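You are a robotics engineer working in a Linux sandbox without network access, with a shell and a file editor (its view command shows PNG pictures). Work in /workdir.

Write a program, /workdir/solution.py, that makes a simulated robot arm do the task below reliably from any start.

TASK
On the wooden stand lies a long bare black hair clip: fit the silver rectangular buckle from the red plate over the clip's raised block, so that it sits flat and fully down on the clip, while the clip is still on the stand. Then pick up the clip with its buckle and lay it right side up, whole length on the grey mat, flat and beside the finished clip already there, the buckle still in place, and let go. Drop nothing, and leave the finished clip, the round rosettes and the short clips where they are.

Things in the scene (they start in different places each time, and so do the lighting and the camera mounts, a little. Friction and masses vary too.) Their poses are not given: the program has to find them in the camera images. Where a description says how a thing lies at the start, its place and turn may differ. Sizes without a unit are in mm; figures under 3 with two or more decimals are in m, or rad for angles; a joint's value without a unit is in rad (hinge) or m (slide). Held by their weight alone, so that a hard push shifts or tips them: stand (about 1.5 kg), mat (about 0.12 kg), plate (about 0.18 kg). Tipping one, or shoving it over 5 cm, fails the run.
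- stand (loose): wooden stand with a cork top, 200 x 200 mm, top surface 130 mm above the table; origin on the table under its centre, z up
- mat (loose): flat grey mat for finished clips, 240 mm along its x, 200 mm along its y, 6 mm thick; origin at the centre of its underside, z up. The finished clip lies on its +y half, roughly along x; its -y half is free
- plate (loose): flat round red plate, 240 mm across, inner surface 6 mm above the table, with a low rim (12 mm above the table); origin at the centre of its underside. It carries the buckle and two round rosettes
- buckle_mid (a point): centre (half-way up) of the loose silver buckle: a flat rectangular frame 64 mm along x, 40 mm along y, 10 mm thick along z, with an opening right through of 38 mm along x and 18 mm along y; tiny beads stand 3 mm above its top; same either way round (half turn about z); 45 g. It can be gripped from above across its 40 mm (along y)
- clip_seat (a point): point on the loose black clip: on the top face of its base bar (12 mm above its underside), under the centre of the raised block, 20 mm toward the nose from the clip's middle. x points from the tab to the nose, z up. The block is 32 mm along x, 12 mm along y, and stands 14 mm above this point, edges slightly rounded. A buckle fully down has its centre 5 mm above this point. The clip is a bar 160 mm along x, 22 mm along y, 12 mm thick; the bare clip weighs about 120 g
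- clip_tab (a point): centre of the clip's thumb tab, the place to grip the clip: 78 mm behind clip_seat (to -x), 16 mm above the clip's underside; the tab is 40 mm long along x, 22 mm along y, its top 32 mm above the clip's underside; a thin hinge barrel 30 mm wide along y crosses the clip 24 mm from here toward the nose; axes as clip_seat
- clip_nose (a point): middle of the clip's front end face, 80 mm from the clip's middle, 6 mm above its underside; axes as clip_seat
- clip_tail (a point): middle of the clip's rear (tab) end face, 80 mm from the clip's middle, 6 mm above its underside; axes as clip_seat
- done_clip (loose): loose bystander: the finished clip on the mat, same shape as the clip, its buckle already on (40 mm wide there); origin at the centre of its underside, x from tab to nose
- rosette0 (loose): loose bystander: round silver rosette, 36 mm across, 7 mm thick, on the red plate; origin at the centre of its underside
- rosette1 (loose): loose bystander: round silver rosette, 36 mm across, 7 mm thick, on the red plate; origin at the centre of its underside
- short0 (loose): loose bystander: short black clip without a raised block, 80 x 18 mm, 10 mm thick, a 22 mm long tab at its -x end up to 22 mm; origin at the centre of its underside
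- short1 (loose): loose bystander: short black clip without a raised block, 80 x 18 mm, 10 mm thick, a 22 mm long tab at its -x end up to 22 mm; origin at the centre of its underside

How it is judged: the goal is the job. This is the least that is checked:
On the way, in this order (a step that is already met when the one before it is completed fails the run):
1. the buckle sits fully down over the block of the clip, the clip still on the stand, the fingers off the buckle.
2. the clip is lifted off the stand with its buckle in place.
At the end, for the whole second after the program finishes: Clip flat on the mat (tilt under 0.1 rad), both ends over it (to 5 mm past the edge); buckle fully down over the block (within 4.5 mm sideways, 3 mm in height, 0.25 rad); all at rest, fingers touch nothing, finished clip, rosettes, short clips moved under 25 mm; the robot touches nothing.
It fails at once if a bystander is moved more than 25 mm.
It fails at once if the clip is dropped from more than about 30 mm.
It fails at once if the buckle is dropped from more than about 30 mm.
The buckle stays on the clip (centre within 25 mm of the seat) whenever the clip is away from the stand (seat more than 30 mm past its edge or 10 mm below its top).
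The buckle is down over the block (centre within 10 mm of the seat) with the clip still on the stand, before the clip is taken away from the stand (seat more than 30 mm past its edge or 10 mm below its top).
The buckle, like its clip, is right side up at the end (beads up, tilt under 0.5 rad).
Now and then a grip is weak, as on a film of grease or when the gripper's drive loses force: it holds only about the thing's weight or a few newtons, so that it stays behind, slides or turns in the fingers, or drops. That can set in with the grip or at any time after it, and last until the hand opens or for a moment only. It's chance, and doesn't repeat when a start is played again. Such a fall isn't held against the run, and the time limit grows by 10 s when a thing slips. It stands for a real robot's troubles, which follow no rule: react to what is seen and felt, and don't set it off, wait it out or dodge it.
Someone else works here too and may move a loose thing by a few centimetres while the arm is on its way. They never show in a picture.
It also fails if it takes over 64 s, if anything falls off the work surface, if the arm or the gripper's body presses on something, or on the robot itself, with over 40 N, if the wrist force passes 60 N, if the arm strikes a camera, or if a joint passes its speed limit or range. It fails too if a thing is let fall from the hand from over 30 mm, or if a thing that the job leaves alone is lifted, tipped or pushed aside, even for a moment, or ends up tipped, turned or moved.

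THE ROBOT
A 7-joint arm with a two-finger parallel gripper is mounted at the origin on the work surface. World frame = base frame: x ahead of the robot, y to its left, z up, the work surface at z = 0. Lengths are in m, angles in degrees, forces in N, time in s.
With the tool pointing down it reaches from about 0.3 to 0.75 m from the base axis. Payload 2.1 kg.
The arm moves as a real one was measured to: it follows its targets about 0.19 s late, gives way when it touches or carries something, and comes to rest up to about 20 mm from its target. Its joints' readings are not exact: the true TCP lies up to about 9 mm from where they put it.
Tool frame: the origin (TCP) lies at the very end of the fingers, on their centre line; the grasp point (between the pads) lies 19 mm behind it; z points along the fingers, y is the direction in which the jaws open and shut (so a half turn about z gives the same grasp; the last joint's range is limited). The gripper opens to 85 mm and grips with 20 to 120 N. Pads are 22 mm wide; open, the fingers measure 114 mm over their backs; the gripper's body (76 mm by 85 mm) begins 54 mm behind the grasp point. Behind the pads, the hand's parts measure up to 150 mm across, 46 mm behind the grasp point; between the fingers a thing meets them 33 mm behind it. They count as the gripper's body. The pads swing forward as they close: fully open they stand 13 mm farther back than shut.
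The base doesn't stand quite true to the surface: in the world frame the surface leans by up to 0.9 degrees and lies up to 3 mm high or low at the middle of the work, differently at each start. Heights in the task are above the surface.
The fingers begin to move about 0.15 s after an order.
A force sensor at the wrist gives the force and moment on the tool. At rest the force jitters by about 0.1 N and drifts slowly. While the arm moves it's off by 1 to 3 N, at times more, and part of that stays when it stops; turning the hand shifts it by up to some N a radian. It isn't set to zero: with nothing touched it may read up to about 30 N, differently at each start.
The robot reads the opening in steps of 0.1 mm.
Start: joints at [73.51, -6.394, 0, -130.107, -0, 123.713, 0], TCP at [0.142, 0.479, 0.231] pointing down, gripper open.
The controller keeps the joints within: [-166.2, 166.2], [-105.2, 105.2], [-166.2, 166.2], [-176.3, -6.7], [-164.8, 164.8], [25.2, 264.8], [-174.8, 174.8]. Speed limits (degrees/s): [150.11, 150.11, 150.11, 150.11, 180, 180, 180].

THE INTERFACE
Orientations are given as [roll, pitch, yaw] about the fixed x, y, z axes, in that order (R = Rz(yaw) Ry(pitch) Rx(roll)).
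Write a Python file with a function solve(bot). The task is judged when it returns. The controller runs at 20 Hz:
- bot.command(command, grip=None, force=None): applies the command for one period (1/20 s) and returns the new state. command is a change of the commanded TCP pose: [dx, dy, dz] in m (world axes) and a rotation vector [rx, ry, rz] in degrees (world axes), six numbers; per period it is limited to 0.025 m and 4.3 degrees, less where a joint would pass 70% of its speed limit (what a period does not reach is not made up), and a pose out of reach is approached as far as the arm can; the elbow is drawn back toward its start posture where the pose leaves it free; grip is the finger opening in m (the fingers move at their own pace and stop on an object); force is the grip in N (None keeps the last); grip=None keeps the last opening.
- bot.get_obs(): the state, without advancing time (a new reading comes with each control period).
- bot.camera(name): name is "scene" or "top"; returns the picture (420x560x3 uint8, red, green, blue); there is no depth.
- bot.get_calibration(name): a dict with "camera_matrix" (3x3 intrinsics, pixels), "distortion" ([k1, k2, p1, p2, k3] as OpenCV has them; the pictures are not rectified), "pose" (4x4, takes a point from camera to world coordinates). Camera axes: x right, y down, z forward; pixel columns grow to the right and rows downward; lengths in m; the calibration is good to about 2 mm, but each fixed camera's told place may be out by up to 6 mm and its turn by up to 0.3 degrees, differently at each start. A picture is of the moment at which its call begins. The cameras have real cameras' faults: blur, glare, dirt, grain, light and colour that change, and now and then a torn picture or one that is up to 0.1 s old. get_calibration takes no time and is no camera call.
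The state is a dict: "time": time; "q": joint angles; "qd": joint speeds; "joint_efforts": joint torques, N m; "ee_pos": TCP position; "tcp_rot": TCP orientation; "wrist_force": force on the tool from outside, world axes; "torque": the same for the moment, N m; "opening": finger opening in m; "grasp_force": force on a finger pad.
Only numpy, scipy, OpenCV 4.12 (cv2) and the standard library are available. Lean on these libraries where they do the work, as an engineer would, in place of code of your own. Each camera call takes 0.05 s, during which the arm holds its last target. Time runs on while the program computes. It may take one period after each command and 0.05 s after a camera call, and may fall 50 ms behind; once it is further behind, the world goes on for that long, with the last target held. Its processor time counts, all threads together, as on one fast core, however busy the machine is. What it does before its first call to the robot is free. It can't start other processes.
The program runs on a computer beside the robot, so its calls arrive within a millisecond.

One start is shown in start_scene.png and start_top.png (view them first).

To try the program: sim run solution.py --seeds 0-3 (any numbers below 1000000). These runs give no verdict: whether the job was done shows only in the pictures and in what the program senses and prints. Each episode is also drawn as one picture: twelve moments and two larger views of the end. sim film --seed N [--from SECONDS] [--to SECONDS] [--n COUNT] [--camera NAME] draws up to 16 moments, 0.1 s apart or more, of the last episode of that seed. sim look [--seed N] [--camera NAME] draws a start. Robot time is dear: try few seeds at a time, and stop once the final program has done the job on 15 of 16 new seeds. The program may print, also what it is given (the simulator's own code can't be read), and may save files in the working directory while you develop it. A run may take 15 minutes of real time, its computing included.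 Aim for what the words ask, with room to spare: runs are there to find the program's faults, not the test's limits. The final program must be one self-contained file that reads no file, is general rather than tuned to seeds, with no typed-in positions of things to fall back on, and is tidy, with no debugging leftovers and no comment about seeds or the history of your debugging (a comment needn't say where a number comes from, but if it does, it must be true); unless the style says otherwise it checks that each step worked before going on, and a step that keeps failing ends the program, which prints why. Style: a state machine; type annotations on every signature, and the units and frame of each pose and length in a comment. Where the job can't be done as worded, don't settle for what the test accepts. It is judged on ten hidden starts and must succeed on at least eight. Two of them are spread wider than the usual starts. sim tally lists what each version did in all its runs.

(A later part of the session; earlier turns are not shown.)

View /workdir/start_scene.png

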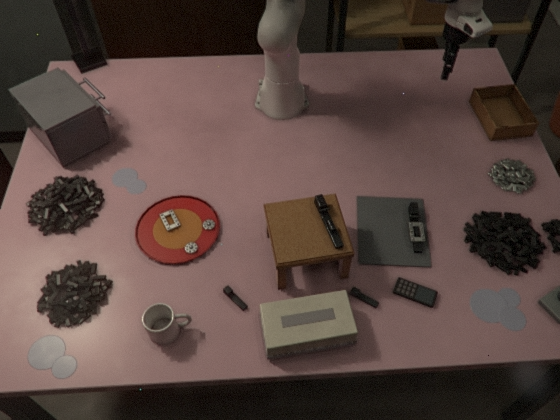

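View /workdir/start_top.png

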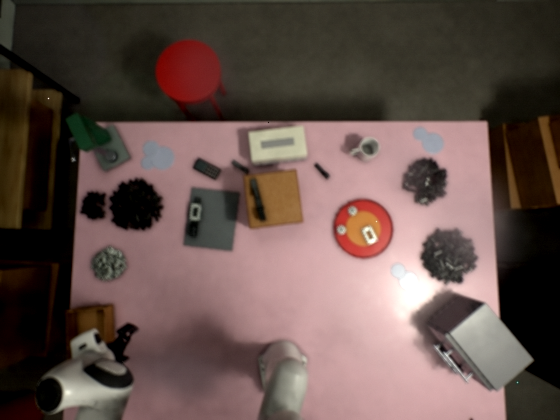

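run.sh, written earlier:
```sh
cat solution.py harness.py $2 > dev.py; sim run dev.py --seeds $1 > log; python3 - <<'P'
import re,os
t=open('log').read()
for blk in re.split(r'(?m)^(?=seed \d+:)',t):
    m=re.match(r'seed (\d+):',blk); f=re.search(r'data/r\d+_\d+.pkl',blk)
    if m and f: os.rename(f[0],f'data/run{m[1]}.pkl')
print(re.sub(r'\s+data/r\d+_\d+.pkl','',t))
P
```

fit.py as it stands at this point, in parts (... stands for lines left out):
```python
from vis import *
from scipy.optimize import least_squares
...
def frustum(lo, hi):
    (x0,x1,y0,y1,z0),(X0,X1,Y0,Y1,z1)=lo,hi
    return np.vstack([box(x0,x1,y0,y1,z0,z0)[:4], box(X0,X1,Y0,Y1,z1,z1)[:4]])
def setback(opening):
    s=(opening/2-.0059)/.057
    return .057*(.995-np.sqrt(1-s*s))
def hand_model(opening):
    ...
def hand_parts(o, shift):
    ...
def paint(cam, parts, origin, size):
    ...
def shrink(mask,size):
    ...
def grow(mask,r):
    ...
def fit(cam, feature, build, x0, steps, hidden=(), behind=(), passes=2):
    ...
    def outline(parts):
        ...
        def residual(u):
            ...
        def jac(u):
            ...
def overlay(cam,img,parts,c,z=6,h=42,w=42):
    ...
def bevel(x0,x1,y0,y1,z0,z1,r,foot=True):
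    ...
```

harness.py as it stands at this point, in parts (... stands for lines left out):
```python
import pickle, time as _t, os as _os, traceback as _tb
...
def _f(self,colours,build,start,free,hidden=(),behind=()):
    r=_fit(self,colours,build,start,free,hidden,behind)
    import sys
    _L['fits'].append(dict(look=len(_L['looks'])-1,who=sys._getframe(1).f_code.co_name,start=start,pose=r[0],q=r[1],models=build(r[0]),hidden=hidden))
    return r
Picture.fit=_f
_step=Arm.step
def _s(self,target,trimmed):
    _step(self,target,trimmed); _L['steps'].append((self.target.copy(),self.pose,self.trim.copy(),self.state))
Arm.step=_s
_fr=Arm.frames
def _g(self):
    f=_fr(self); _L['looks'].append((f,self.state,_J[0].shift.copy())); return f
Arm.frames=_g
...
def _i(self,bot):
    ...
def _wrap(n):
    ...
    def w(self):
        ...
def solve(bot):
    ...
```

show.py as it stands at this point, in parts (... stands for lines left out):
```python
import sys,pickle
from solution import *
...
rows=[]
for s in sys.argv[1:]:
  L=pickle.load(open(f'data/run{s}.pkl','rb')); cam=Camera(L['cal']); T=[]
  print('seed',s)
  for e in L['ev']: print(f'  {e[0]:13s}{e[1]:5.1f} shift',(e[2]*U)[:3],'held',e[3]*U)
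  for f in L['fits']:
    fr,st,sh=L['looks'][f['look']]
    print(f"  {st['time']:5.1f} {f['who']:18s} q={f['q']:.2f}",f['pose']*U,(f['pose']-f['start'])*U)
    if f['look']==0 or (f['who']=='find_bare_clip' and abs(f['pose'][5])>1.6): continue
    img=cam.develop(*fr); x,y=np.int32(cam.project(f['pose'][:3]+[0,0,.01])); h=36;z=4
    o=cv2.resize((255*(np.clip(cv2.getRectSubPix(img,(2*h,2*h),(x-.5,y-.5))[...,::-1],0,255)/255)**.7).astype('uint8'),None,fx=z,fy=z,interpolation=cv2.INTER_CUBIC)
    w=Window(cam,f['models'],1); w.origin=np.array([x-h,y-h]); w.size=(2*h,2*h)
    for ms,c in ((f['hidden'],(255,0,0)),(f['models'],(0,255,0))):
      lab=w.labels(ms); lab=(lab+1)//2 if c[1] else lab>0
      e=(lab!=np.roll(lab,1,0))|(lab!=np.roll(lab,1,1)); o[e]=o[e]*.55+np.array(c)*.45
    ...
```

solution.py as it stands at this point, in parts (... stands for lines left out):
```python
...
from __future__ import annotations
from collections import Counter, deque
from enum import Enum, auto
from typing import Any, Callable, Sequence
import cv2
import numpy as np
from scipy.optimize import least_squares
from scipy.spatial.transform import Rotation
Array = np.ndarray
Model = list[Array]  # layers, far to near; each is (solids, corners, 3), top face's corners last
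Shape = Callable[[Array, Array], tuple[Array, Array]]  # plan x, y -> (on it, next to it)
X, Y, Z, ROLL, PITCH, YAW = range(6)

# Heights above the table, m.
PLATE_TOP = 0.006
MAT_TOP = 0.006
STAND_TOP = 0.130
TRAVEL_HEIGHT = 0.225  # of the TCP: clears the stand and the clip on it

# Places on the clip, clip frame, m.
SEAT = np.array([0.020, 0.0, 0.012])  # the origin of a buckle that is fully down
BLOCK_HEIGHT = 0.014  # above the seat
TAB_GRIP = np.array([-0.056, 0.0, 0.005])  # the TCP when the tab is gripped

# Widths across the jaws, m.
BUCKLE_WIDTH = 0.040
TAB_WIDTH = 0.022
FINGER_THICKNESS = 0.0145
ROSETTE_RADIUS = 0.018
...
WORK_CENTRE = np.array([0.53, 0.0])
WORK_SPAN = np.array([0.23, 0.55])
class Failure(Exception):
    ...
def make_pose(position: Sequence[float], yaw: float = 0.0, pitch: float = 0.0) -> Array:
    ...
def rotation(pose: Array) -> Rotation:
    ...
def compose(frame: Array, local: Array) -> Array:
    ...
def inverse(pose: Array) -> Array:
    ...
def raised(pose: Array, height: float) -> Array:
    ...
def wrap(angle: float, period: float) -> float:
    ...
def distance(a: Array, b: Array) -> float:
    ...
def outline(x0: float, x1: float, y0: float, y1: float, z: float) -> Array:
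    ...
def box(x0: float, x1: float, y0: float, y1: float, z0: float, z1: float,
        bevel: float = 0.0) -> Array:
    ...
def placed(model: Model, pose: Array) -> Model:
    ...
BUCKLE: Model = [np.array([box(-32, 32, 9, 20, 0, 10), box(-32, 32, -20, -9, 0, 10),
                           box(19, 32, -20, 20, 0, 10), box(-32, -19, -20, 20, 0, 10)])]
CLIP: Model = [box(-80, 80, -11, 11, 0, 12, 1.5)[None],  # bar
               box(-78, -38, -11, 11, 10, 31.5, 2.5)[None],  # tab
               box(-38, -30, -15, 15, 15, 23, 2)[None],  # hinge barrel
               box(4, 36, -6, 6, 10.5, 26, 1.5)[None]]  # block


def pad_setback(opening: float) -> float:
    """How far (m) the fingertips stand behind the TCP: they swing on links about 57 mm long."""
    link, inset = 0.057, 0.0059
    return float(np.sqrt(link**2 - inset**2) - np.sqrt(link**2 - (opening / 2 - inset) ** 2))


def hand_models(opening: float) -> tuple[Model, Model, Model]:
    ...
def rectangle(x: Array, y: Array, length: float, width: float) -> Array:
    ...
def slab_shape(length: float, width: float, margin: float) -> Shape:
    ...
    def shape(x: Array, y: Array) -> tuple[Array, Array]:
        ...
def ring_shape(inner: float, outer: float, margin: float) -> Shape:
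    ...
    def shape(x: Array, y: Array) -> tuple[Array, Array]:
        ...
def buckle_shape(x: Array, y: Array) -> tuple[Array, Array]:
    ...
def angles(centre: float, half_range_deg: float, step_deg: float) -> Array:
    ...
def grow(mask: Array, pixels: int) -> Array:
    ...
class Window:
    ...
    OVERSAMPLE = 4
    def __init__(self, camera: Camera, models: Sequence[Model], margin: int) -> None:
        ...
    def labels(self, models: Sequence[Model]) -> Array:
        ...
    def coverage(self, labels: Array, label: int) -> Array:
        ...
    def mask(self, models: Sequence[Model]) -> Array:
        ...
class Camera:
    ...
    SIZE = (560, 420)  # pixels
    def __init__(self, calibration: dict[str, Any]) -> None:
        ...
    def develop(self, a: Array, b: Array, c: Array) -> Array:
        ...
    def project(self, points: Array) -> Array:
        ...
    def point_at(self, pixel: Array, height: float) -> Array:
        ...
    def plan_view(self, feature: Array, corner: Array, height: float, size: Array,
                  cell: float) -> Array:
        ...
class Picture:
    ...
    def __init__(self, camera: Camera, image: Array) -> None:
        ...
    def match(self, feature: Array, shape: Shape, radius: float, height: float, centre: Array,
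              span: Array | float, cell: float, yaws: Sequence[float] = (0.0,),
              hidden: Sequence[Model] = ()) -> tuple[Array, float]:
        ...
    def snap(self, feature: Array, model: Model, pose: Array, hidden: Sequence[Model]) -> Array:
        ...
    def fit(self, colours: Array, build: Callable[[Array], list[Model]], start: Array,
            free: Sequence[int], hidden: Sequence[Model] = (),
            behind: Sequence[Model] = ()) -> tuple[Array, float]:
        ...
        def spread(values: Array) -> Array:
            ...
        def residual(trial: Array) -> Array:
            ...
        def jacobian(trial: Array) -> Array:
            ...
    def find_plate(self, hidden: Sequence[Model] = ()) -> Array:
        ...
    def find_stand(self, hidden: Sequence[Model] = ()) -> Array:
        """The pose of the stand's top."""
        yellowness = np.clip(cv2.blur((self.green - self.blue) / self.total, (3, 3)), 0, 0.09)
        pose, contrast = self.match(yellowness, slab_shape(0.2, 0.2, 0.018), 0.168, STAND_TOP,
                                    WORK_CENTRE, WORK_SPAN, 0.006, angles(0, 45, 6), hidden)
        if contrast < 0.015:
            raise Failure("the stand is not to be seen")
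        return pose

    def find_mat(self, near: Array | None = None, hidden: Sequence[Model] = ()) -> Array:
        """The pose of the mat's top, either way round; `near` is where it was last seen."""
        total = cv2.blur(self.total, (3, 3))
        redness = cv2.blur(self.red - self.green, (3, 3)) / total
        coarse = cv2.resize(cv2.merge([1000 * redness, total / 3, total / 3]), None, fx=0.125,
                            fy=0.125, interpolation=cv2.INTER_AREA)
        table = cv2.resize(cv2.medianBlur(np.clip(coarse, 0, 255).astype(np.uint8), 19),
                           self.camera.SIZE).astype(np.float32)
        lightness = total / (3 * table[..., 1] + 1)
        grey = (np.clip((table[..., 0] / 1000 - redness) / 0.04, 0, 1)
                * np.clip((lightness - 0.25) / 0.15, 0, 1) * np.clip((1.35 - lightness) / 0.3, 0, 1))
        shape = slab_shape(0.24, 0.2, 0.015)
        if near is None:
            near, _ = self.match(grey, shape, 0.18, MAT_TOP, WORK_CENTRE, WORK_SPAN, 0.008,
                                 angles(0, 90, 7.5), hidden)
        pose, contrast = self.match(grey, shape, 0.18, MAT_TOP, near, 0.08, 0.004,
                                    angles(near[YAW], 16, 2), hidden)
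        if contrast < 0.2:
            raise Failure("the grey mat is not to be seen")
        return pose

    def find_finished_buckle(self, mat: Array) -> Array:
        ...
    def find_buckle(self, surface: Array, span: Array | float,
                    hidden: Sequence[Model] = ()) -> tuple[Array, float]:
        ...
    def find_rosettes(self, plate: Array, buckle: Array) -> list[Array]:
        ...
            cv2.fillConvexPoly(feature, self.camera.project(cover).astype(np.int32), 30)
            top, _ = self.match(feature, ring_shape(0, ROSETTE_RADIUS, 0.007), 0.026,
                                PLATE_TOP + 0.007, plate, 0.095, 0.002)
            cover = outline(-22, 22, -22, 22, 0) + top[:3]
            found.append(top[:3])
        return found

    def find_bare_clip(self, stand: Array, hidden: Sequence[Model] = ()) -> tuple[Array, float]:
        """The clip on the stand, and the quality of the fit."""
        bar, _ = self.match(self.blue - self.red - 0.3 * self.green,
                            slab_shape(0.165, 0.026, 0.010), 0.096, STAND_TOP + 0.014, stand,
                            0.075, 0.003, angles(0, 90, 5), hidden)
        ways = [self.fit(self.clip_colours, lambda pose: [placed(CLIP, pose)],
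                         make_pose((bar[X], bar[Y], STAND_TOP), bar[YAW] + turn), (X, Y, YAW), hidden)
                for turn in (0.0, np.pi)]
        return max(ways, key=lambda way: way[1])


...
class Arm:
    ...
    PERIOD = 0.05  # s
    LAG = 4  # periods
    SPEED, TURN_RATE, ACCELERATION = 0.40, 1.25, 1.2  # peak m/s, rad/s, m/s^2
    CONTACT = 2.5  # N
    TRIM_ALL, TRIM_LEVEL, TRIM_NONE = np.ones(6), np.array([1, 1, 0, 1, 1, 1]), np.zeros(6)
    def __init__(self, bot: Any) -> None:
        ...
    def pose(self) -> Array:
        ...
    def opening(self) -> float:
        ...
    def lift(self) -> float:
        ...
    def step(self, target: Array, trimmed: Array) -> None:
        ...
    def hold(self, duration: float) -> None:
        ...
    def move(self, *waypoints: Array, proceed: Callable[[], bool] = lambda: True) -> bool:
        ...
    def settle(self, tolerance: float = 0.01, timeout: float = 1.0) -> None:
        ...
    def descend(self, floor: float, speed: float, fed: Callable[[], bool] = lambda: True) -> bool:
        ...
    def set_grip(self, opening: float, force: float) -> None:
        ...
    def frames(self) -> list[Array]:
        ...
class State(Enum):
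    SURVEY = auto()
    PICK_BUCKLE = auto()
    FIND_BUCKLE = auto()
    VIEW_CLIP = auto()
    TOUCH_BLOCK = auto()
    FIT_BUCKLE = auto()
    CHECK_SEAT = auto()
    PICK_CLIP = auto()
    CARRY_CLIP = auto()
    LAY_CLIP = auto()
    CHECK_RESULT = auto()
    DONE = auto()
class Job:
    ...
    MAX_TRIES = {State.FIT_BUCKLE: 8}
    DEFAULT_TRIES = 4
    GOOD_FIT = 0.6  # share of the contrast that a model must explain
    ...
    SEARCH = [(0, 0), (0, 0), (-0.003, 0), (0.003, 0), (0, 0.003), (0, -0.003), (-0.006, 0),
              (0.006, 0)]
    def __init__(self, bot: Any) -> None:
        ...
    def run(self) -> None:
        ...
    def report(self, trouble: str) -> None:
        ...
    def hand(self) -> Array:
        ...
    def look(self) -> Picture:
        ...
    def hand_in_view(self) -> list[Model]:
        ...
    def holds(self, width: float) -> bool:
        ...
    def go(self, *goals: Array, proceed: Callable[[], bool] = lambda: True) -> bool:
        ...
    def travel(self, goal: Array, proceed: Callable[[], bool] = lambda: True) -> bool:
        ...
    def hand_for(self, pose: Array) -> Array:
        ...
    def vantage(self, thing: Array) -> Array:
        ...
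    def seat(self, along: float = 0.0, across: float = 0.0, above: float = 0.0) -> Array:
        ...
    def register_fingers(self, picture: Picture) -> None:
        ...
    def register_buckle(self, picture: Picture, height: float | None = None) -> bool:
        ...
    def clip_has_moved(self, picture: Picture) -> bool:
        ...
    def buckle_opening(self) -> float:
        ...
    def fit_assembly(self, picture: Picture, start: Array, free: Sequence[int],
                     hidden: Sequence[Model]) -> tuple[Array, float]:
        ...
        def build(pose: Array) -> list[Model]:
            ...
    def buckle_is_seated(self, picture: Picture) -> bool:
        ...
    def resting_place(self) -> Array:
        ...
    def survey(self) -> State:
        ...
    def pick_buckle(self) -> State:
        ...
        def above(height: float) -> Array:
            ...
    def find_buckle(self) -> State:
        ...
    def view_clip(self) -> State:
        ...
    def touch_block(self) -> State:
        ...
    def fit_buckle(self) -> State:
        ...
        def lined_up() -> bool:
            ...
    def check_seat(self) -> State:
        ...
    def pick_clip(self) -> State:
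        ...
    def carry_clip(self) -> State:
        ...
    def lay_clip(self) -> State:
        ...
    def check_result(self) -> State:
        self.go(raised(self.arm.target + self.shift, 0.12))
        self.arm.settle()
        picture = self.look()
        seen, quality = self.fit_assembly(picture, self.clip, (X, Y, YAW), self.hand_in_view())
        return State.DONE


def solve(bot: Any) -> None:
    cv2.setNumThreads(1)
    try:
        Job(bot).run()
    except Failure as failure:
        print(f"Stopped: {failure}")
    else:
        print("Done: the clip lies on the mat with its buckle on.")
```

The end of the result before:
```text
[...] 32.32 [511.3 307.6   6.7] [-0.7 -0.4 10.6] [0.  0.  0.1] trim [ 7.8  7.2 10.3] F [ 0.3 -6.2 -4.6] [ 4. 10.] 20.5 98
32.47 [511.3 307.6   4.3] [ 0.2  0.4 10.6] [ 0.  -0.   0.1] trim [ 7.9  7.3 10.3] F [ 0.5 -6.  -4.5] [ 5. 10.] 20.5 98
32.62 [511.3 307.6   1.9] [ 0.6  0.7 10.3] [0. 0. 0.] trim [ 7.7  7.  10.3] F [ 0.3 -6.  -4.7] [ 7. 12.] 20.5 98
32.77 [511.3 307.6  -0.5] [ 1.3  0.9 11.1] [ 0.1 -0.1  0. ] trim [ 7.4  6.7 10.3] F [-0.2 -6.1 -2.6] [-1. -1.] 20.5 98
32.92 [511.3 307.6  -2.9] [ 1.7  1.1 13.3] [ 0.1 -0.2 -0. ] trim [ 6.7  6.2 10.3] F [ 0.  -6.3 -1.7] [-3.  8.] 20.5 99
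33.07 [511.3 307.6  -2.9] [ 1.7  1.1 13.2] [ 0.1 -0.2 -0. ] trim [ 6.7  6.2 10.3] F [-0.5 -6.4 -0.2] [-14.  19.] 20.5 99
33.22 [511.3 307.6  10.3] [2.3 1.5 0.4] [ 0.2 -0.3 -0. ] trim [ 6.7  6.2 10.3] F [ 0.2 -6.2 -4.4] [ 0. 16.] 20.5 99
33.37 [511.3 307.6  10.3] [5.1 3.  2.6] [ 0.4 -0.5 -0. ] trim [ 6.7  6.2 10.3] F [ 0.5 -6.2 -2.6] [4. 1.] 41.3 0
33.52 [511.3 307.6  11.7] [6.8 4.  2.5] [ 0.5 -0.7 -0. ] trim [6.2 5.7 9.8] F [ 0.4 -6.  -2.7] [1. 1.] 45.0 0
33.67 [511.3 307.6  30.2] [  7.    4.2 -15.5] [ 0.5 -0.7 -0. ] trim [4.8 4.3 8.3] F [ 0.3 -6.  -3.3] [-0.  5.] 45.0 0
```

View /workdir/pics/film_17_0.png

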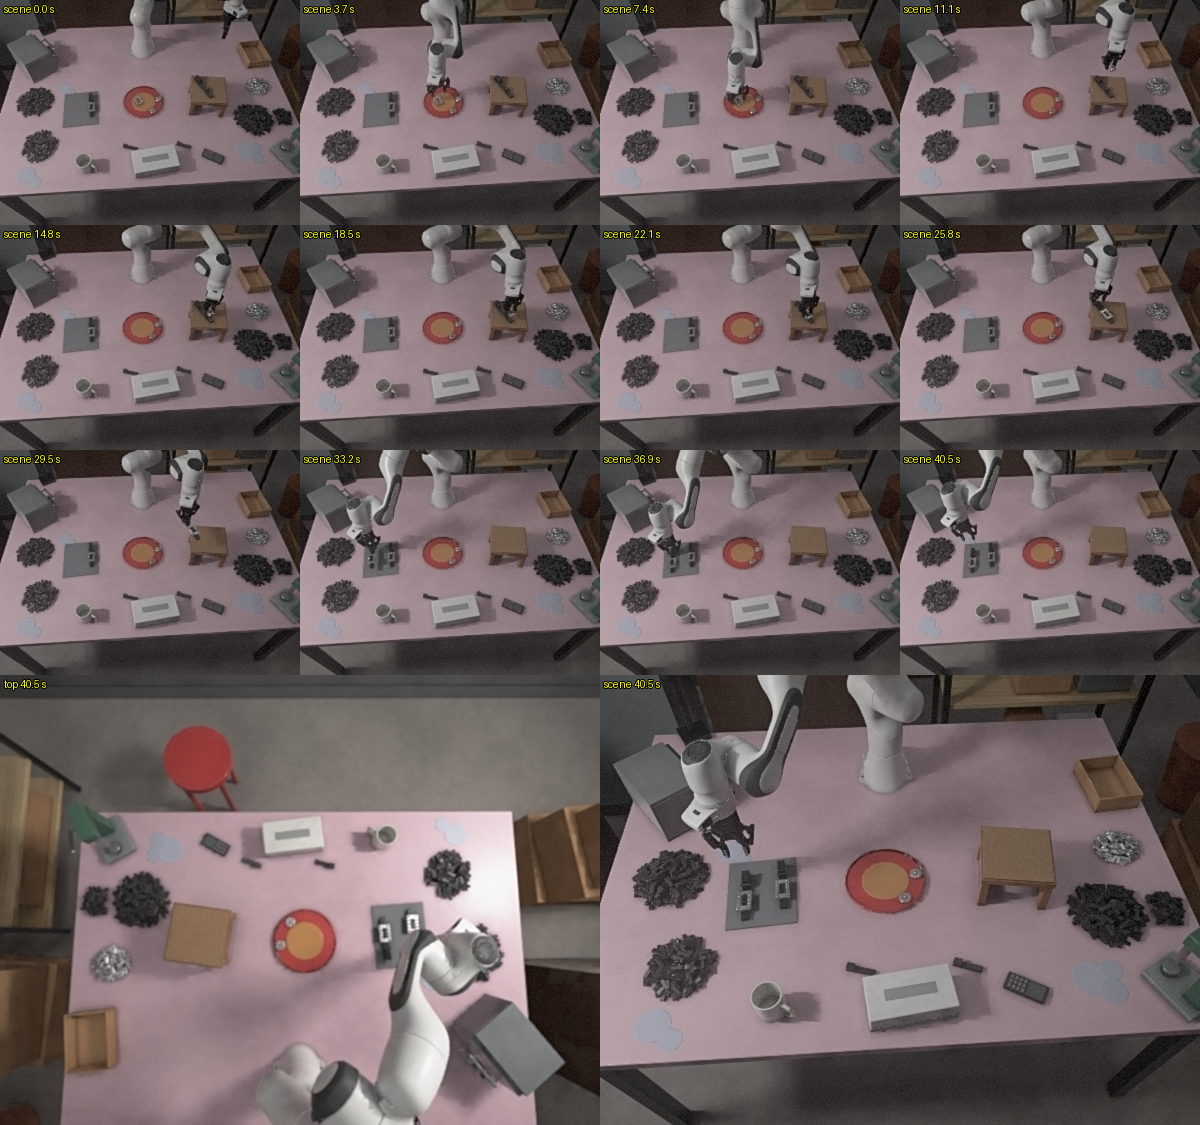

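```bash
cd /workdir; cat > idf.py <<'E'
import sys,pickle
from solution import *
np.set_printoptions(precision=2,suppress=True,linewidth=200)
DH=[(0,.333,0),(0,0,-90),(0,.316,90),(.0825,0,90),(-.0825,.384,-90),(0,0,90),(.088,0,90)]
def jac(q,tcp):
    T=np.eye(4);J=[]
    for (a,d,al),t in zip(DH,np.radians(q)):
        A=np.eye(4);A[:3,:3]=Rotation.from_euler('XZ',[np.radians(al),t]).as_matrix();A[:3,3]=[a,-np.sin(np.radians(al))*d,np.cos(np.radians(al))*d]
        T=T@A;J.append(np.r_[np.cross(T[:3,2],tcp-T[:3,3]),T[:3,2]])
    return np.array(J).T,T
for s in sys.argv[1:]:
  L=pickle.load(open(f'data/run{s}.pkl','rb'));S=L['steps']
  t=np.array([x[3]['time'] for x in S]);sent=np.array([x[0]+x[2] for x in S]);P=np.array([x[1] for x in S]);Q=np.array([x[3]['q'] for x in S])
  J,T=jac(Q[0],P[0,:3]);print(T[:3,:3].T@(P[0,:3]-T[:3,3]),np.ptp(Q,axis=0))
  dl=np.array([np.interp(t-.165,t,sent[:,k]) for k in range(6)]).T
  idx=[0,1,3,4,5,6];E=[]
  for i in range(len(t)):
    J,_=jac(Q[i],P[i,:3]); e=np.r_[dl[i,:3]-P[i,:3],(rotation(dl[i])*rotation(P[i]).inv()).as_rotvec()]
    E.append(np.degrees(np.linalg.solve(J[:,idx],e)))
  E=np.array(E);V=np.gradient(Q,t,axis=0)[:,idx]
  im=np.full((900,1500,3),255,'uint8')
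  for k in range(6):
    a=(V[:,k]>.4)&(V[:,k]<5);b=(V[:,k]<-.4)&(V[:,k]>-5)
    print(idx[k]+1,np.percentile(E[a,k],[25,50,75]),np.percentile(E[b,k],[25,50,75]))
    for y,c in((E[:,k]*60,(0,0,255)),(np.clip(V[:,k],-5,5)*10,(255,0,0)),(t*0,(0,0,0))): cv2.polylines(im,[np.int32(np.c_[t*38,75+150*k-y])],False,c,1)
cv2.imwrite('pics/z.png',im)
E
python3 idf.py 0 1
```

View /workdir/pics/z.png

```text
[-0.   -0.    0.28] [116.36  64.94  51.3   45.48  23.42  43.08  67.94]
1 [-0.    0.02  0.16] [-0.07 -0.03  0.02]
2 [-0.12  0.28  0.71] [-1.46 -1.13 -0.93]
4 [0.12 0.52 0.92] [-1.25 -0.87 -0.53]
5 [1.09 1.22 1.4 ] [-0.99 -0.76 -0.64]
6 [0.66 0.93 1.13] [-2.12 -1.43 -1.12]
7 [1.4  1.52 1.58] [-1.59 -1.38 -1.17]
[-0.   -0.    0.28] [104.56  44.96  48.33  29.46  14.88  28.53  44.26]
1 [0.03 0.06 0.08] [-0.14 -0.09 -0.03]
2 [-0.11  0.08  0.5 ] [-1.39 -1.05 -0.85]
4 [-0.01  0.5   1.07] [-1.   -0.69 -0.42]
5 [0.93 0.98 1.14] [-0.8  -0.51 -0.18]
6 [0.45 0.87 1.14] [-2.09 -1.6  -1.21]
7 [1.06 1.35 1.74] [-1.4  -1.26 -0.94]
```

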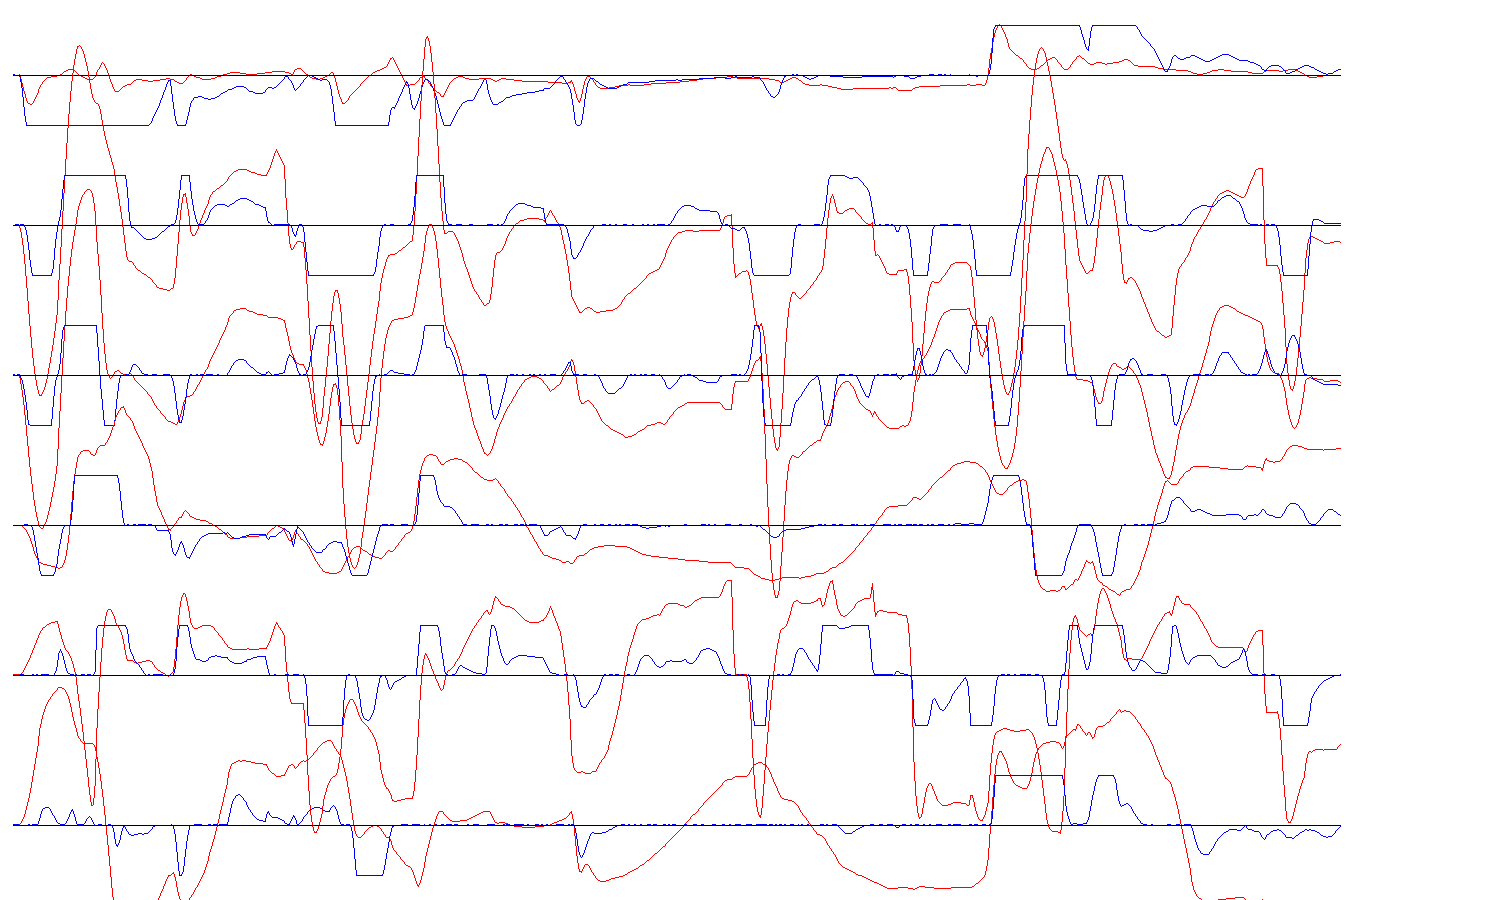

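```bash
cd /workdir; python3 - <<'E'
s=open('solution.py').read()
a=s.index('    def find_bare_clip'); b=s.index('def solve(')
s=s[:a]+'''    def find_clip(self, surface: Array, span: float, makes: Sequence[bool],
                  hidden: Sequence[Model] = ()) -> tuple[Array, bool, float]:
        """The clip lying within `span` m of the point `surface`.

        `makes` lists what to consider: with the buckle on (True), bare (False). Returns the pose,
        the make that fits best, and the quality of that fit.
        """
        on_cork = surface[Z] > STAND_TOP / 2  # there colour tells more than darkness: it can glint
        feature = self.blue - self.red - 0.3 * self.green if on_cork else -np.log(self.total)
        bar, _ = self.match(feature, slab_shape(0.165, 0.026, 0.010), 0.096, surface[Z] + 0.018,
                            surface, span, 0.003, angles(0, 90, 5), hidden)
        found = []
        for buckled in makes:
            for turn in (0.0, np.pi):
                pose, quality = self.fit(self.clip_colours, lambda p: clip_models(p, buckled),
                                         make_pose((bar[X], bar[Y], surface[Z]), bar[YAW] + turn),
                                         (X, Y, YAW), hidden)
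                found.append((pose, buckled, quality))
        return max(found, key=lambda result: result[2])


# --------------------------------------------------------------------------------------- arm

class Arm:
    """Moves the hand frame. Poses are in the arm frame.

    Friction leaves the arm some millimetres off its target, to the side it came from. All fine
    work is therefore done on a steady way down, during which the error in the readings is summed
    into a trim that is added to the target.
    """

    PERIOD = 0.05  # s
    SPEED, TURN_RATE, ACCELERATION = 0.42, 1.3, 1.5  # peak m/s, rad/s, m/s^2
    CONTACT = 2.5  # N
    TRIM_GAIN = 0.16  # per period
    TRIM_INPUT = np.array([0.003, 0.003, 0.0, 0.01, 0.01, 0.01])  # largest error counted, m and rad

    def __init__(self, bot: Any) -> None:
        self.bot = bot
        self.state = bot.get_obs()
        self.target = self.pose
        self.sent = self.pose
        self.trim = np.zeros(6)
        self.grip, self.grip_force = self.opening, 40.0  # m, N

    @property
    def pose(self) -> Array:
        roll, pitch, yaw = np.radians(self.state["tcp_rot"])
        return np.r_[self.state["ee_pos"], wrap(roll - np.pi, 2 * np.pi), pitch, yaw]

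    @property
    def opening(self) -> float:
        return float(self.state["opening"])

    @property
    def lift(self) -> float:
        """The upward force on the hand, with the sensor's unknown offset, N."""
        return float(self.state["wrist_force"][Z])

    def step(self, target: Array) -> None:
        """Command one period, staying inside the controller's limits per period."""
        self.target = target.copy()
        change = target + self.trim - self.sent
        change /= max(1.0, np.linalg.norm(change[:3]) / 0.024, np.linalg.norm(change[3:]) / 0.072)
        turn = (rotation(self.sent + change) * rotation(self.sent).inv()).as_rotvec(degrees=True)
        self.sent = self.sent + change
        self.state = self.bot.command([*change[:3], *turn], grip=self.grip, force=self.grip_force)

    def hold(self, duration: float) -> None:
        for _ in range(round(duration / self.PERIOD)):
            self.step(self.target)

    def move(self, waypoints: Sequence[Array], proceed: Callable[[], bool]) -> bool:
        """Go by the waypoints with the corners rounded; False if `proceed` broke it off."""
        origin, legs, end, last = self.target, [], 0.0, 0.0
        for leg in np.diff([origin, *waypoints], axis=0):
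            length = np.linalg.norm(leg[:3])
            duration = max(1.5 * length / self.SPEED, np.sqrt(6 * length / self.ACCELERATION),
                           1.5 * np.linalg.norm(leg[3:]) / self.TURN_RATE, self.PERIOD)
            start = end - 0.3 * min(duration, last)
            legs.append((leg, start, duration))
            end, last = start + duration, duration
        for time in np.arange(1, np.ceil(end / self.PERIOD) + 1) * self.PERIOD:
            target = origin.copy()
            for leg, start, duration in legs:
                share = np.clip((time - start) / duration, 0, 1)
                target += leg * share**2 * (3 - 2 * share)
            self.step(target)
            if not proceed():
                return False
        return True

    def settle(self) -> None:
        """Wait, a second at most, until the hand is still."""
        self.hold(0.15)
        for _ in range(17):
            before = self.pose[:3]
            self.hold(self.PERIOD)
            if np.linalg.norm(self.pose[:3] - before) < 0.0005:
                return

    def descend(self, floor: float, speed: float, gate: float | None = None) -> bool:
        """Go down at `speed` m/s until something is touched (True) or the TCP is at `floor`.

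        Just above the height `gate` the hand only creeps until it is right under its target.
        """
        forces, top = deque([self.lift], maxlen=30), self.pose[Z]
        while self.pose[Z] > floor and self.target[Z] > floor - 0.02:
            top = max(top, self.pose[Z])
            if self.pose[Z] < top - 0.002:
                error = np.clip(self.target - self.pose, -self.TRIM_INPUT, self.TRIM_INPUT)
                self.trim = np.clip(self.trim + self.TRIM_GAIN * error,
                                    -8 * self.TRIM_INPUT, 8 * self.TRIM_INPUT)
            creep = (gate is not None and 0 < self.pose[Z] - gate < 0.007
                     and distance(self.pose, self.target) > 0.001)
            self.step(raised(self.target, -(0.003 if creep else speed) * self.PERIOD))
            unloaded = np.median(forces)
            if self.lift - unloaded > self.CONTACT:
                self.hold(0.1)
                if self.lift - unloaded > 0.6 * self.CONTACT:
                    self.step(raised(self.target, self.pose[Z] - self.target[Z]))
                    return True
            forces.append(self.lift)
        return False

    def set_grip(self, opening: float, force: float) -> None:
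        """Move the fingers, and wait until they have stopped."""
        self.grip, self.grip_force = opening, force
        self.hold(0.25)
        for _ in range(30):
            before = self.opening
            self.hold(self.PERIOD)
            if abs(self.opening - before) < 0.0003:
                return

    def frames(self) -> list[Array]:
        """Three frames of the scene camera."""
        frames = [self.bot.camera("scene") for _ in range(3)]
        self.state = self.bot.get_obs()
        return frames


# --------------------------------------------------------------------------------------- job

class State(Enum):
    SURVEY = auto()
    PICK_BUCKLE = auto()
    VIEW_CLIP = auto()
    TOUCH_BLOCK = auto()
    FIT_BUCKLE = auto()
    APPROACH_TAB = auto()
    PICK_CLIP = auto()
    CARRY_CLIP = auto()
    LAY_CLIP = auto()
    REASSESS = auto()
    DONE = auto()


class Job:
    """The state machine: each state does one step, checks it, and names the next state.

    Poses are in the seen frame unless a comment says otherwise.
    """

    # Aims of successive tries at fitting the buckle: along and across the clip, m.
    AIMS = [(0, 0), (0, 0), (-0.003, 0), (0.003, 0), (0, 0.003), (0, -0.003), (-0.006, 0),
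            (0.006, 0)]
    MAX_TRIES = {State.FIT_BUCKLE: len(AIMS), State.VIEW_CLIP: 6, State.REASSESS: 6}
    DEFAULT_TRIES = 5
    # Shares of the contrast that a model must explain: where it is expected, and anywhere.
    FAIR_FIT, GOOD_FIT = 0.55, 0.72
    FEELING_SPEED = 0.016  # m/s

    def __init__(self, bot: Any) -> None:
        self.camera = Camera(bot.get_calibration("scene"))
        self.arm = Arm(bot)
        self.tries: Counter[State] = Counter()
        self.shift = np.zeros(6)  # a pose in the seen frame less the same pose in the arm frame
        self.felt = np.zeros(6)  # where the shift's z was last measured
        self.held = np.zeros(6)  # pose of the thing in the fingers, hand frame
        self.finished = np.zeros(6)  # pose of the finished clip's buckle, frame of the mat
        self.stand, self.mat, self.buckle, self.clip = np.zeros((4, 6))
        self.rosettes: list[Array] = []
        self.buckled = False  # whether the buckle is on the clip

    def run(self) -> None:
        state = State.SURVEY
        while state is not State.DONE:
            self.tries[state] += 1
            if self.tries[state] > self.MAX_TRIES.get(state, self.DEFAULT_TRIES):
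                raise Failure(f"step {state.name} keeps failing")
            state = getattr(self, state.name.lower())()

    def setback(self, trouble: str, state: State) -> State:
        """Say what went wrong, and pass on the state that deals with it."""
        print(f"{self.arm.state['time']:.1f} s: {trouble}")
        return state

    # ---- moving

    @property
    def hand(self) -> Array:
        return self.arm.pose + self.shift

    @property
    def aim(self) -> Array:
        """The hand's target."""
        return self.arm.target + self.shift

    def holds(self, width: float) -> bool:
        return abs(self.arm.opening - width) < 0.009

    def go(self, *goals: Array, carrying: float | None = None) -> bool:
        """Move the hand; False if it has lost the thing, `carrying` m wide, that it held."""
        return self.arm.move([goal - self.shift for goal in goals],
                             lambda: carrying is None or self.holds(carrying))

    def travel(self, goal: Array, carrying: float | None = None,
               height: float = TRAVEL_HEIGHT) -> bool:
        """Take the hand up to `height` m, across, and down to `goal`."""
        up, across = (raised(pose, max(height - pose[Z], 0.0)) for pose in (self.aim, goal))
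        return self.go(up, across, goal, carrying=carrying)

    def feel(self, height: float, gate: float | None = None) -> bool:
        """Lower the hand to a touch that is expected with the TCP at `height` m."""
        return self.arm.descend(height - 0.022 - self.shift[Z], self.FEELING_SPEED,
                                None if gate is None else gate - self.shift[Z])

    def feel_surface(self, place: Array) -> bool:
        """Measure the shift's z by touching the open fingertips on the surface under `place`."""
        height = place[Z] - pad_setback(self.arm.opening)
        if not self.feel(height):
            return False
        self.shift[Z] += height - self.hand[Z]
        self.felt = place
        return True

    def set_down_clip(self, place: Array, droop: float) -> bool:
        """Lay the held clip at `place` and let go; it hangs nose down by `droop` rad."""
        grip = self.hand_for(place)
        if droop > 0.06:
            reach = CLIP_LENGTH / 2 - TAB_GRIP[X]  # from the grip to the nose
            arc = [grip + make_pose(rotation(place).apply([1 - np.cos(a), 0, np.sin(a)]) * reach)
                   for a in np.linspace(droop, 0.06, 2 + int(droop / 0.3))]
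            self.go(raised(arc[0], 0.02))
            self.arm.grip_force = 20.0  # so that the clip turns back as its nose comes to rest
            self.go(*arc)
        else:
            self.go(raised(grip, 0.016))
        touched = self.feel(grip[Z])
        if touched:
            self.arm.set_grip(0.045, 40.0)
            self.clip = place
        return touched

    # ---- places

    def hand_for(self, pose: Array) -> Array:
        """The pose of the hand that puts the held thing at `pose`."""
        return compose(pose, inverse(self.held))

    def vantage(self, thing: Array) -> Array:
        """A pose of the hand above and behind a thing, its jaws square to the camera's view."""
        view = self.camera.position[:2] - thing[:2]
        place = thing[:2] - 0.05 * view / np.linalg.norm(view)
        return make_pose((*place, thing[Z] + 0.135), np.arctan2(view[Y], view[X]))

    def seat(self, along: float = 0.0, across: float = 0.0, above: float = 0.0) -> Array:
        """The pose of a seated buckle, turned as the hand takes it, plus offsets (clip frame, m)."""
        place = compose(self.clip, make_pose(SEAT + (along, across, above)))
        return make_pose(place, wrap(self.clip[YAW], np.pi))

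    def tab(self) -> Array:
        """The pose of the hand that grips the clip."""
        return make_pose(compose(self.clip, make_pose(TAB_GRIP)), wrap(self.clip[YAW], np.pi))

    def resting_place(self) -> Array:
        """Where the held clip goes: beside the finished one, or back on the stand if it is bare."""
        heading = self.held[YAW]  # 0 or half a turn, whichever way the hand has it
        if not self.buckled:
            return make_pose(self.stand, heading)
        side = -np.sign(self.finished[Y])
        for across in np.arange(0.040, 0.0, -0.005):  # m from the mat's middle
            place = make_pose(compose(self.mat, make_pose((0, side * across, 0))),
                              wrap(self.mat[YAW], np.pi) + heading)
            grip = compose(inverse(self.stand), self.hand_for(place))
            room = np.linalg.norm(np.maximum(np.abs(grip[:2]) - STAND_SIZE / 2, 0))
            if room > 0.095 or across + abs(self.finished[Y]) < 0.075:
                break
        return place

    def clip_is_on_mat(self) -> bool:
        """Whether both its ends are well inside the mat's edges."""
        on_mat = compose(inverse(self.mat), self.clip)
        ends = [compose(on_mat, make_pose((x * CLIP_LENGTH / 2, 0, 0))) for x in (-1, 1)]
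        return all(np.all(np.abs(end[:2]) < MAT_SIZE / 2 - 0.005) for end in ends)

    def buckle_opening(self) -> float:
        """The opening (m) that leaves as much room to the rosettes as to the buckle."""
        opening = 0.068
        for rosette in self.rosettes:
            x, y = np.abs(compose(inverse(self.buckle), make_pose(rosette))[:2])
            if x < ROSETTE_RADIUS + 0.028:
                opening = min(opening, BUCKLE_WIDTH / 2 + y - ROSETTE_RADIUS - FINGER_THICKNESS)
        return max(opening, 0.050)

    # ---- seeing

    def look(self) -> Picture:
        return Picture(self.camera, self.camera.develop(*self.arm.frames()))

    def hand_in_view(self) -> list[Model]:
        """The finger farther from the camera, the nearer one, and the rest of the hand."""
        plus, minus, body = (placed(m, self.hand) for m in hand_models(self.arm.opening))
        plus_is_near = rotation(self.hand).inv().apply(self.camera.position - self.hand[:3])[Y] > 0
        return [minus, plus, body] if plus_is_near else [plus, minus, body]

    def hand_with(self, thing: Model) -> list[Model]:
        """The hand and the thing that it holds."""
        return [*self.hand_in_view(), placed(thing, compose(self.hand, self.held))]

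    def register_fingers(self, picture: Picture) -> bool:
        """Correct the shift by where the dark, empty fingers are seen; False if they aren't."""
        plus, minus, body = hand_models(self.arm.opening)
        start = self.hand + picture.snap(-picture.red, plus + minus, self.hand,
                                         [placed(body, self.hand)])
        seen, quality = picture.fit(picture.red, lambda pose: [placed(plus + minus, pose)], start,
                                    (X, Y), [placed(body, start)])
        if quality > self.FAIR_FIT:
            self.shift += seen - self.hand
        return quality > self.FAIR_FIT

    def register_buckle(self, picture: Picture, check_turn: bool = False) -> bool:
        """Correct the shift by where the held buckle is seen; False if it isn't.

        With `check_turn`, which needs all of the buckle in view, a turn in the fingers is noted.
        """
        before = self.shift.copy()
        self.shift += picture.snap(picture.silver, BUCKLE, compose(self.hand, self.held),
                                   self.hand_in_view()[1:])
        expected = compose(self.hand, self.held)
        far, near, body = self.hand_in_view()
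        seen, quality = picture.fit(picture.buckle_colours, lambda pose: [placed(BUCKLE, pose)],
                                    expected, (X, Y, PITCH) if check_turn else (X, Y),
                                    [near, body], [placed(CLIP, self.clip), far])
        if quality < self.FAIR_FIT:
            self.shift = before
            return False
        if abs(seen[PITCH] - expected[PITCH]) > 0.2:
            self.held[PITCH] += seen[PITCH] - expected[PITCH]
        self.shift[:2] += seen[:2] - expected[:2]
        return True

    def clip_has_moved(self, picture: Picture) -> bool:
        """Whether what the hand and the buckle leave visible of the clip is out of its place."""
        seen, quality = picture.fit(picture.clip_colours, lambda pose: [placed(CLIP, pose)],
                                    self.clip, (X, Y), self.hand_with(BUCKLE))
        return quality < self.GOOD_FIT or distance(seen, self.clip) > 0.003

    def buckle_is_seated(self, picture: Picture) -> bool:
        """Whether the buckle, sought on its own, is found on the clip's seat."""
        seen, quality = picture.fit(picture.buckle_colours, lambda pose: [placed(BUCKLE, pose)],
                                    self.seat(), (X, Y, YAW), self.hand_in_view(),
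                                    [placed(CLIP, self.clip)])
        return quality > self.FAIR_FIT and distance(seen, self.seat()) < 0.006

    def held_clip_droop(self, picture: Picture) -> float:
        """How far (rad) the held clip hangs nose down; notes it if the buckle is gone."""
        pivot = make_pose(TAB_GRIP + (0, 0, 0.014))  # middle of the pads' hold, clip frame
        expected = compose(compose(self.hand, self.held), pivot)
        hidden = self.hand_in_view()

        def attempt(droop: float, buckled: bool) -> tuple[float, float, bool]:
            seen, quality = picture.fit(
                picture.clip_colours, lambda p: clip_models(compose(p, inverse(pivot)), buckled),
                make_pose(expected, expected[YAW], droop), (X, Y, PITCH), hidden)
            return quality, seen[PITCH], buckled

        best = attempt(0.0, self.buckled)
        if best[0] < self.GOOD_FIT:
            best = max(best, *(attempt(droop, buckled) for droop in np.arange(0.0, 1.5, 0.2)
                               for buckled in {self.buckled, False}))
        _, droop, self.buckled = best
        return droop

    def search_for_clip(self, picture: Picture, hidden: Sequence[Model]) -> bool:
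        """Find the clip on the stand, on the mat or on the table."""
        below = [*hidden, *self.no_go_zones()]
        for surface, span, cover in ((self.stand, 0.085, hidden), (self.mat, 0.12, below),
                                     (make_pose((*WORK_CENTRE, 0.0)), WORK_SPAN, below)):
            clip, buckled, quality = picture.find_clip(surface, span, (True, False), cover)
            if quality > self.GOOD_FIT + 0.08:
                self.clip = clip
                self.buckled = buckled and self.buckle_is_seated(picture)
                return True
        return False

    def search_for_buckle(self, picture: Picture, hidden: Sequence[Model]) -> bool:
        """Find the buckle on the plate, on the stand or on the table."""
        plate, below = picture.find_plate(hidden), [*hidden, *self.no_go_zones()]
        places = ((plate, 0.095, hidden), (self.stand, 0.085, hidden),
                  (make_pose((*WORK_CENTRE, 0.0)), WORK_SPAN, below))
        buckle, quality = max((picture.find_buckle(*place) for place in places),
                              key=lambda found: found[1])
        if quality < self.FAIR_FIT:
            return False
        x, y, z = np.abs(compose(inverse(self.clip), buckle)[:3])
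        if x < 0.09 and y < 0.03 and z < 0.01:  # it lies on the clip, so higher than supposed
            pixel = self.camera.project(buckle[:3])
            buckle[:3] = self.camera.point_at(pixel, buckle[Z] + SEAT[Z] + BLOCK_HEIGHT / 2)
        self.buckle = buckle
        self.rosettes = picture.find_rosettes(plate, buckle)
        return True

    def no_go_zones(self) -> list[Model]:
        """The stand and the finished clip, which a search of the table must pass over."""
        return [placed([box(-100, 100, -100, 100, -130, 0)[None]], self.stand),
                placed([box(-105, 105, -24, 24, -22, 6)[None]], compose(self.mat, self.finished))]

    # ---- states

    def survey(self) -> State:
        """Find everything while the arm is out of the way."""
        picture = self.look()
        plate, self.stand, self.mat = picture.find_plate(), picture.find_stand(), picture.find_mat()
        self.finished = compose(inverse(self.mat), picture.find_finished_buckle(self.mat))
        self.finished[YAW] = 0.0
        self.clip, _, _ = picture.find_clip(self.stand, 0.075, [False])
        self.buckle, quality = picture.find_buckle(plate, 0.085)
        if quality < self.FAIR_FIT:
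            return self.setback("no buckle seen on the plate", State.SURVEY)
        self.rosettes = picture.find_rosettes(plate, self.buckle)
        return State.PICK_BUCKLE

    def pick_buckle(self) -> State:
        """Line the fingers up by sight, feel for the surface, and grip."""
        def above(height: float) -> Array:
            # A little toward the robot's base: the hand drifts outward as it starts to rise.
            return compose(make_pose(self.buckle, yaw), make_pose((-0.005, 0.0, height)))

        yaw = wrap(self.buckle[YAW], np.pi)
        self.arm.grip = self.buckle_opening()
        self.travel(above(0.048))
        self.arm.settle()
        picture = self.look()
        if not self.register_fingers(picture):
            return self.setback("the fingers are not clear in the picture", State.REASSESS)
        seen, quality = picture.find_buckle(self.buckle, 0.012, self.hand_in_view())
        if quality < self.FAIR_FIT or distance(seen, self.buckle) > 0.008:
            return self.setback("the buckle is no longer where it was", State.REASSESS)
        self.buckle = seen
        yaw += wrap(seen[YAW] - yaw, np.pi)
        self.go(above(0.018))
        if self.buckle[Z] > STAND_TOP + SEAT[Z]:  # astray on the clip: keep above the bar
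            self.arm.descend(self.buckle[Z] - 0.004 - self.shift[Z], self.FEELING_SPEED)
        elif self.feel_surface(self.buckle):
            self.arm.step(raised(self.arm.target, pad_setback(self.arm.opening) + 0.002))
        else:
            return self.setback("no surface under the buckle", State.REASSESS)
        self.arm.set_grip(0.0, 50.0)
        if not self.holds(BUCKLE_WIDTH):
            self.arm.set_grip(self.buckle_opening(), 40.0)
            return self.setback("the fingers missed the buckle", State.REASSESS)
        self.held = make_pose((0.003, 0.0, self.buckle[Z] - self.hand[Z]))
        self.tries[State.FIT_BUCKLE] = 0
        return State.VIEW_CLIP

    def view_clip(self) -> State:
        """Carry the buckle to the stand, and measure the clip while nothing hides it."""
        if not self.travel(self.vantage(self.clip), BUCKLE_WIDTH):
            return self.setback("the buckle slipped out", State.REASSESS)
        self.arm.settle()
        picture = self.look()
        self.stand = picture.find_stand(self.hand_with(BUCKLE))
        clip, _, quality = picture.find_clip(self.stand, 0.075, [False], self.hand_with(BUCKLE))
        if quality < self.GOOD_FIT:
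            return self.setback("no clip seen on the stand", State.VIEW_CLIP)
        self.clip = clip
        self.register_buckle(picture, check_turn=True)
        return State.TOUCH_BLOCK

    def touch_block(self) -> State:
        """Rest one side of the buckle on the block: one camera can't tell height from range."""
        on_block = self.seat(0.0, 0.012, BLOCK_HEIGHT)
        if not self.go(self.hand_for(raised(on_block, 0.026)), carrying=BUCKLE_WIDTH):
            return self.setback("the buckle slipped out", State.REASSESS)
        self.arm.settle()
        picture = self.look()
        self.register_buckle(picture)
        if self.clip_has_moved(picture):
            return self.setback("the clip is no longer where it was", State.VIEW_CLIP)
        self.go(self.hand_for(raised(on_block, 0.016)))
        touched = self.feel(self.hand_for(on_block)[Z])
        if not self.holds(BUCKLE_WIDTH):
            return self.setback("the buckle slipped out", State.REASSESS)
        if not touched:
            return self.setback("the block was not felt", State.VIEW_CLIP)
        self.shift[Z] += on_block[Z] - compose(self.hand, self.held)[Z]
        self.felt = on_block
        picture = self.look()
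        if not self.register_buckle(picture) or self.clip_has_moved(picture):
            return self.setback("the buckle or the clip is not where expected", State.VIEW_CLIP)
        return State.FIT_BUCKLE

    def fit_buckle(self) -> State:
        """Lower the buckle over the block, and let go if it went all the way down."""
        goal = self.hand_for(self.seat(*self.AIMS[self.tries[State.FIT_BUCKLE] - 1]))
        self.go(raised(self.aim, 0.020), raised(goal, BLOCK_HEIGHT + 0.020))
        self.arm.hold(0.15)
        self.feel(goal[Z], gate=goal[Z] + BLOCK_HEIGHT)
        if self.holds(BUCKLE_WIDTH) and self.hand[Z] - goal[Z] > 0.005:
            picture = self.look()
            in_place = self.register_buckle(picture) and not self.clip_has_moved(picture)
            again = in_place and self.tries[State.FIT_BUCKLE] != 3
            return self.setback("the buckle caught on the block",
                                State.FIT_BUCKLE if again else State.VIEW_CLIP)
        self.arm.set_grip(0.058, 40.0)
        self.buckled = True
        return State.APPROACH_TAB

    def approach_tab(self) -> State:
        """Go above the tab, and see from there that the clip and its buckle are in place."""
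        self.arm.grip = 0.056
        hover = raised(self.tab(), 0.052)
        nearby = distance(self.aim, hover) < 0.1 and self.clip[Z] > STAND_TOP / 2
        self.travel(hover, height=hover[Z] if nearby else TRAVEL_HEIGHT)
        self.arm.settle()
        picture = self.look()
        if distance(self.felt, self.clip) > 0.1:
            self.register_fingers(picture)
        seen, quality = picture.fit(picture.clip_colours, lambda p: clip_models(p, self.buckled),
                                    self.clip, (X, Y, YAW), self.hand_in_view())
        if quality < self.GOOD_FIT or distance(seen, self.clip) > 0.010:
            return self.setback("the clip is not as expected", State.REASSESS)
        self.clip = seen
        if self.buckled and not self.buckle_is_seated(picture):
            return self.setback("the buckle is not on its seat", State.REASSESS)
        return State.PICK_CLIP

    def pick_clip(self) -> State:
        """Grip the tab, lift, and see that the clip has come along level."""
        tab = self.tab()
        self.go(raised(tab, 0.030))
        if distance(self.felt, self.clip) < 0.1 and abs(self.felt[Z] - self.clip[Z]) < 0.05:
            blocked = self.arm.descend(tab[Z] + 0.004 - self.shift[Z], 0.028)
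        else:
            blocked = not self.feel_surface(self.clip)
            self.arm.step(raised(self.arm.target, pad_setback(self.arm.opening) + 0.006))
        if blocked and self.hand[Z] > tab[Z] + 0.01:
            return self.setback("the fingers can't get down beside the tab", State.REASSESS)
        self.arm.set_grip(0.0, 100.0)
        if not self.holds(TAB_WIDTH):
            self.arm.set_grip(0.056, 40.0)
            return self.setback("the fingers missed the tab", State.REASSESS)
        offset = compose(inverse(self.hand), self.clip)
        self.held = make_pose((offset[X], 0.0, offset[Z]), np.pi * round(offset[YAW] / np.pi),
                              offset[PITCH])
        if not self.go(raised(self.aim, 0.040), carrying=TAB_WIDTH):
            return self.setback("the clip stayed behind", State.REASSESS)
        self.arm.settle()
        droop = self.held_clip_droop(self.look())
        if not self.holds(TAB_WIDTH):
            return self.setback("the clip slipped out", State.REASSESS)
        if droop > 0.1:
            self.set_down_clip(self.clip, droop)
            return self.setback("the clip turned in the fingers", State.REASSESS)
        return State.CARRY_CLIP

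    def carry_clip(self) -> State:
        """Take the clip high above its resting place, and see where that is now."""
        height = STAND_TOP + 0.045
        goal = self.hand_for(self.resting_place())
        if not self.travel(raised(goal, height - goal[Z]), TAB_WIDTH, height):
            return self.setback("the clip slipped out", State.REASSESS)
        self.arm.settle()
        picture = self.look()
        self.mat = picture.find_mat(self.mat, self.hand_with(CLIP))
        self.stand = picture.find_stand(self.hand_with(CLIP))
        buckled, droop = self.buckled, self.held_clip_droop(picture)
        if buckled and not self.buckled:
            return self.setback("the buckle has come off the clip", State.CARRY_CLIP)
        if droop > 0.1:
            self.set_down_clip(self.resting_place(), droop)
            return self.setback("the clip turned in the fingers", State.REASSESS)
        return State.LAY_CLIP

    def lay_clip(self) -> State:
        """Lower the clip, look once more, set it down, and see that it lies right."""
        if not self.go(self.hand_for(raised(self.resting_place(), 0.035)), carrying=TAB_WIDTH):
            return self.setback("the clip slipped out", State.REASSESS)
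        self.arm.settle()
        picture = self.look()
        mat = picture.find_mat(self.mat, self.hand_with(CLIP))
        if distance(mat, self.mat) > 0.012:
            self.mat = mat
        buckled, droop = self.buckled, self.held_clip_droop(picture)
        if buckled and not self.buckled:
            return self.setback("the buckle has come off the clip", State.CARRY_CLIP)
        if not self.set_down_clip(self.resting_place(), droop):
            return self.setback("no surface under the clip", State.CARRY_CLIP)
        return State.REASSESS

    def reassess(self) -> State:
        """Draw the empty hand back, see how things lie, and choose the step that is due."""
        if self.arm.grip == 0.0:
            self.arm.set_grip(0.056, 40.0)
        bearing = np.arctan2(self.aim[Y], self.aim[X])
        self.travel(make_pose((0.36 * np.cos(bearing), 0.36 * np.sin(bearing), 0.28), self.aim[YAW]))
        self.arm.settle()
        picture, hidden = self.look(), self.hand_in_view()
        self.stand, self.mat = picture.find_stand(hidden), picture.find_mat(self.mat, hidden)
        if not self.search_for_clip(picture, hidden):
            return self.setback("the clip is not to be seen lying upright", State.REASSESS)
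        if self.buckled and self.clip_is_on_mat():
            return State.DONE
        if self.buckled or self.clip[Z] < STAND_TOP / 2:
            return State.APPROACH_TAB
        if not self.search_for_buckle(picture, hidden):
            return self.setback("the buckle is not to be seen", State.REASSESS)
        return State.PICK_BUCKLE


'''+s[b:]
s=s.replace('''def pad_setback(''','''def clip_models(pose: Array, buckled: bool) -> list[Model]:
    """The clip at `pose`, with its buckle on or bare."""
    buckle = [placed(BUCKLE, compose(pose, make_pose(SEAT)))] if buckled else []
    return [placed(CLIP, pose), *buckle]


def pad_setback(''',1)
s=s.replace('''# Places on the clip''','''# Sizes in plan, m.
STAND_SIZE = np.array([0.200, 0.200])
MAT_SIZE = np.array([0.240, 0.200])
CLIP_LENGTH = 0.160

# Places on the clip''')
s=s.replace("slab_shape(0.2, 0.2, 0.018)","slab_shape(*STAND_SIZE, 0.018)").replace("slab_shape(0.24, 0.2, 0.015)","slab_shape(*MAT_SIZE, 0.015)")
s=s.replace("def find_clip(self, surface: Array, span: float,","def find_clip(self, surface: Array, span: Array | float,")
s=s.replace('def setback(','def recover(').replace('self.setback(','self.recover(')
open('solution.py','w').write(s)
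h=open('harness.py').read()
h=h.replace("def _s(self,target,trimmed):\n    _step(self,target,trimmed)","def _s(self,target):\n    _step(self,target)")
open('harness.py','w').write(h)
h=open('show.py').read()
h=h.replace("f['who']=='find_bare_clip' and abs(f['pose'][5])>1.6","f['who']=='find_clip' and abs(f['pose'][5])>1.6")
h=h.replace("    print(f\"  {st","    if f['look'] and not(f['who']=='find_clip' and abs(f['pose'][5])>1.6): print(f\"  {st")
open('show.py','w').write(h)
E
bash run.sh 2-4; python3 show.py 2 3 4
```

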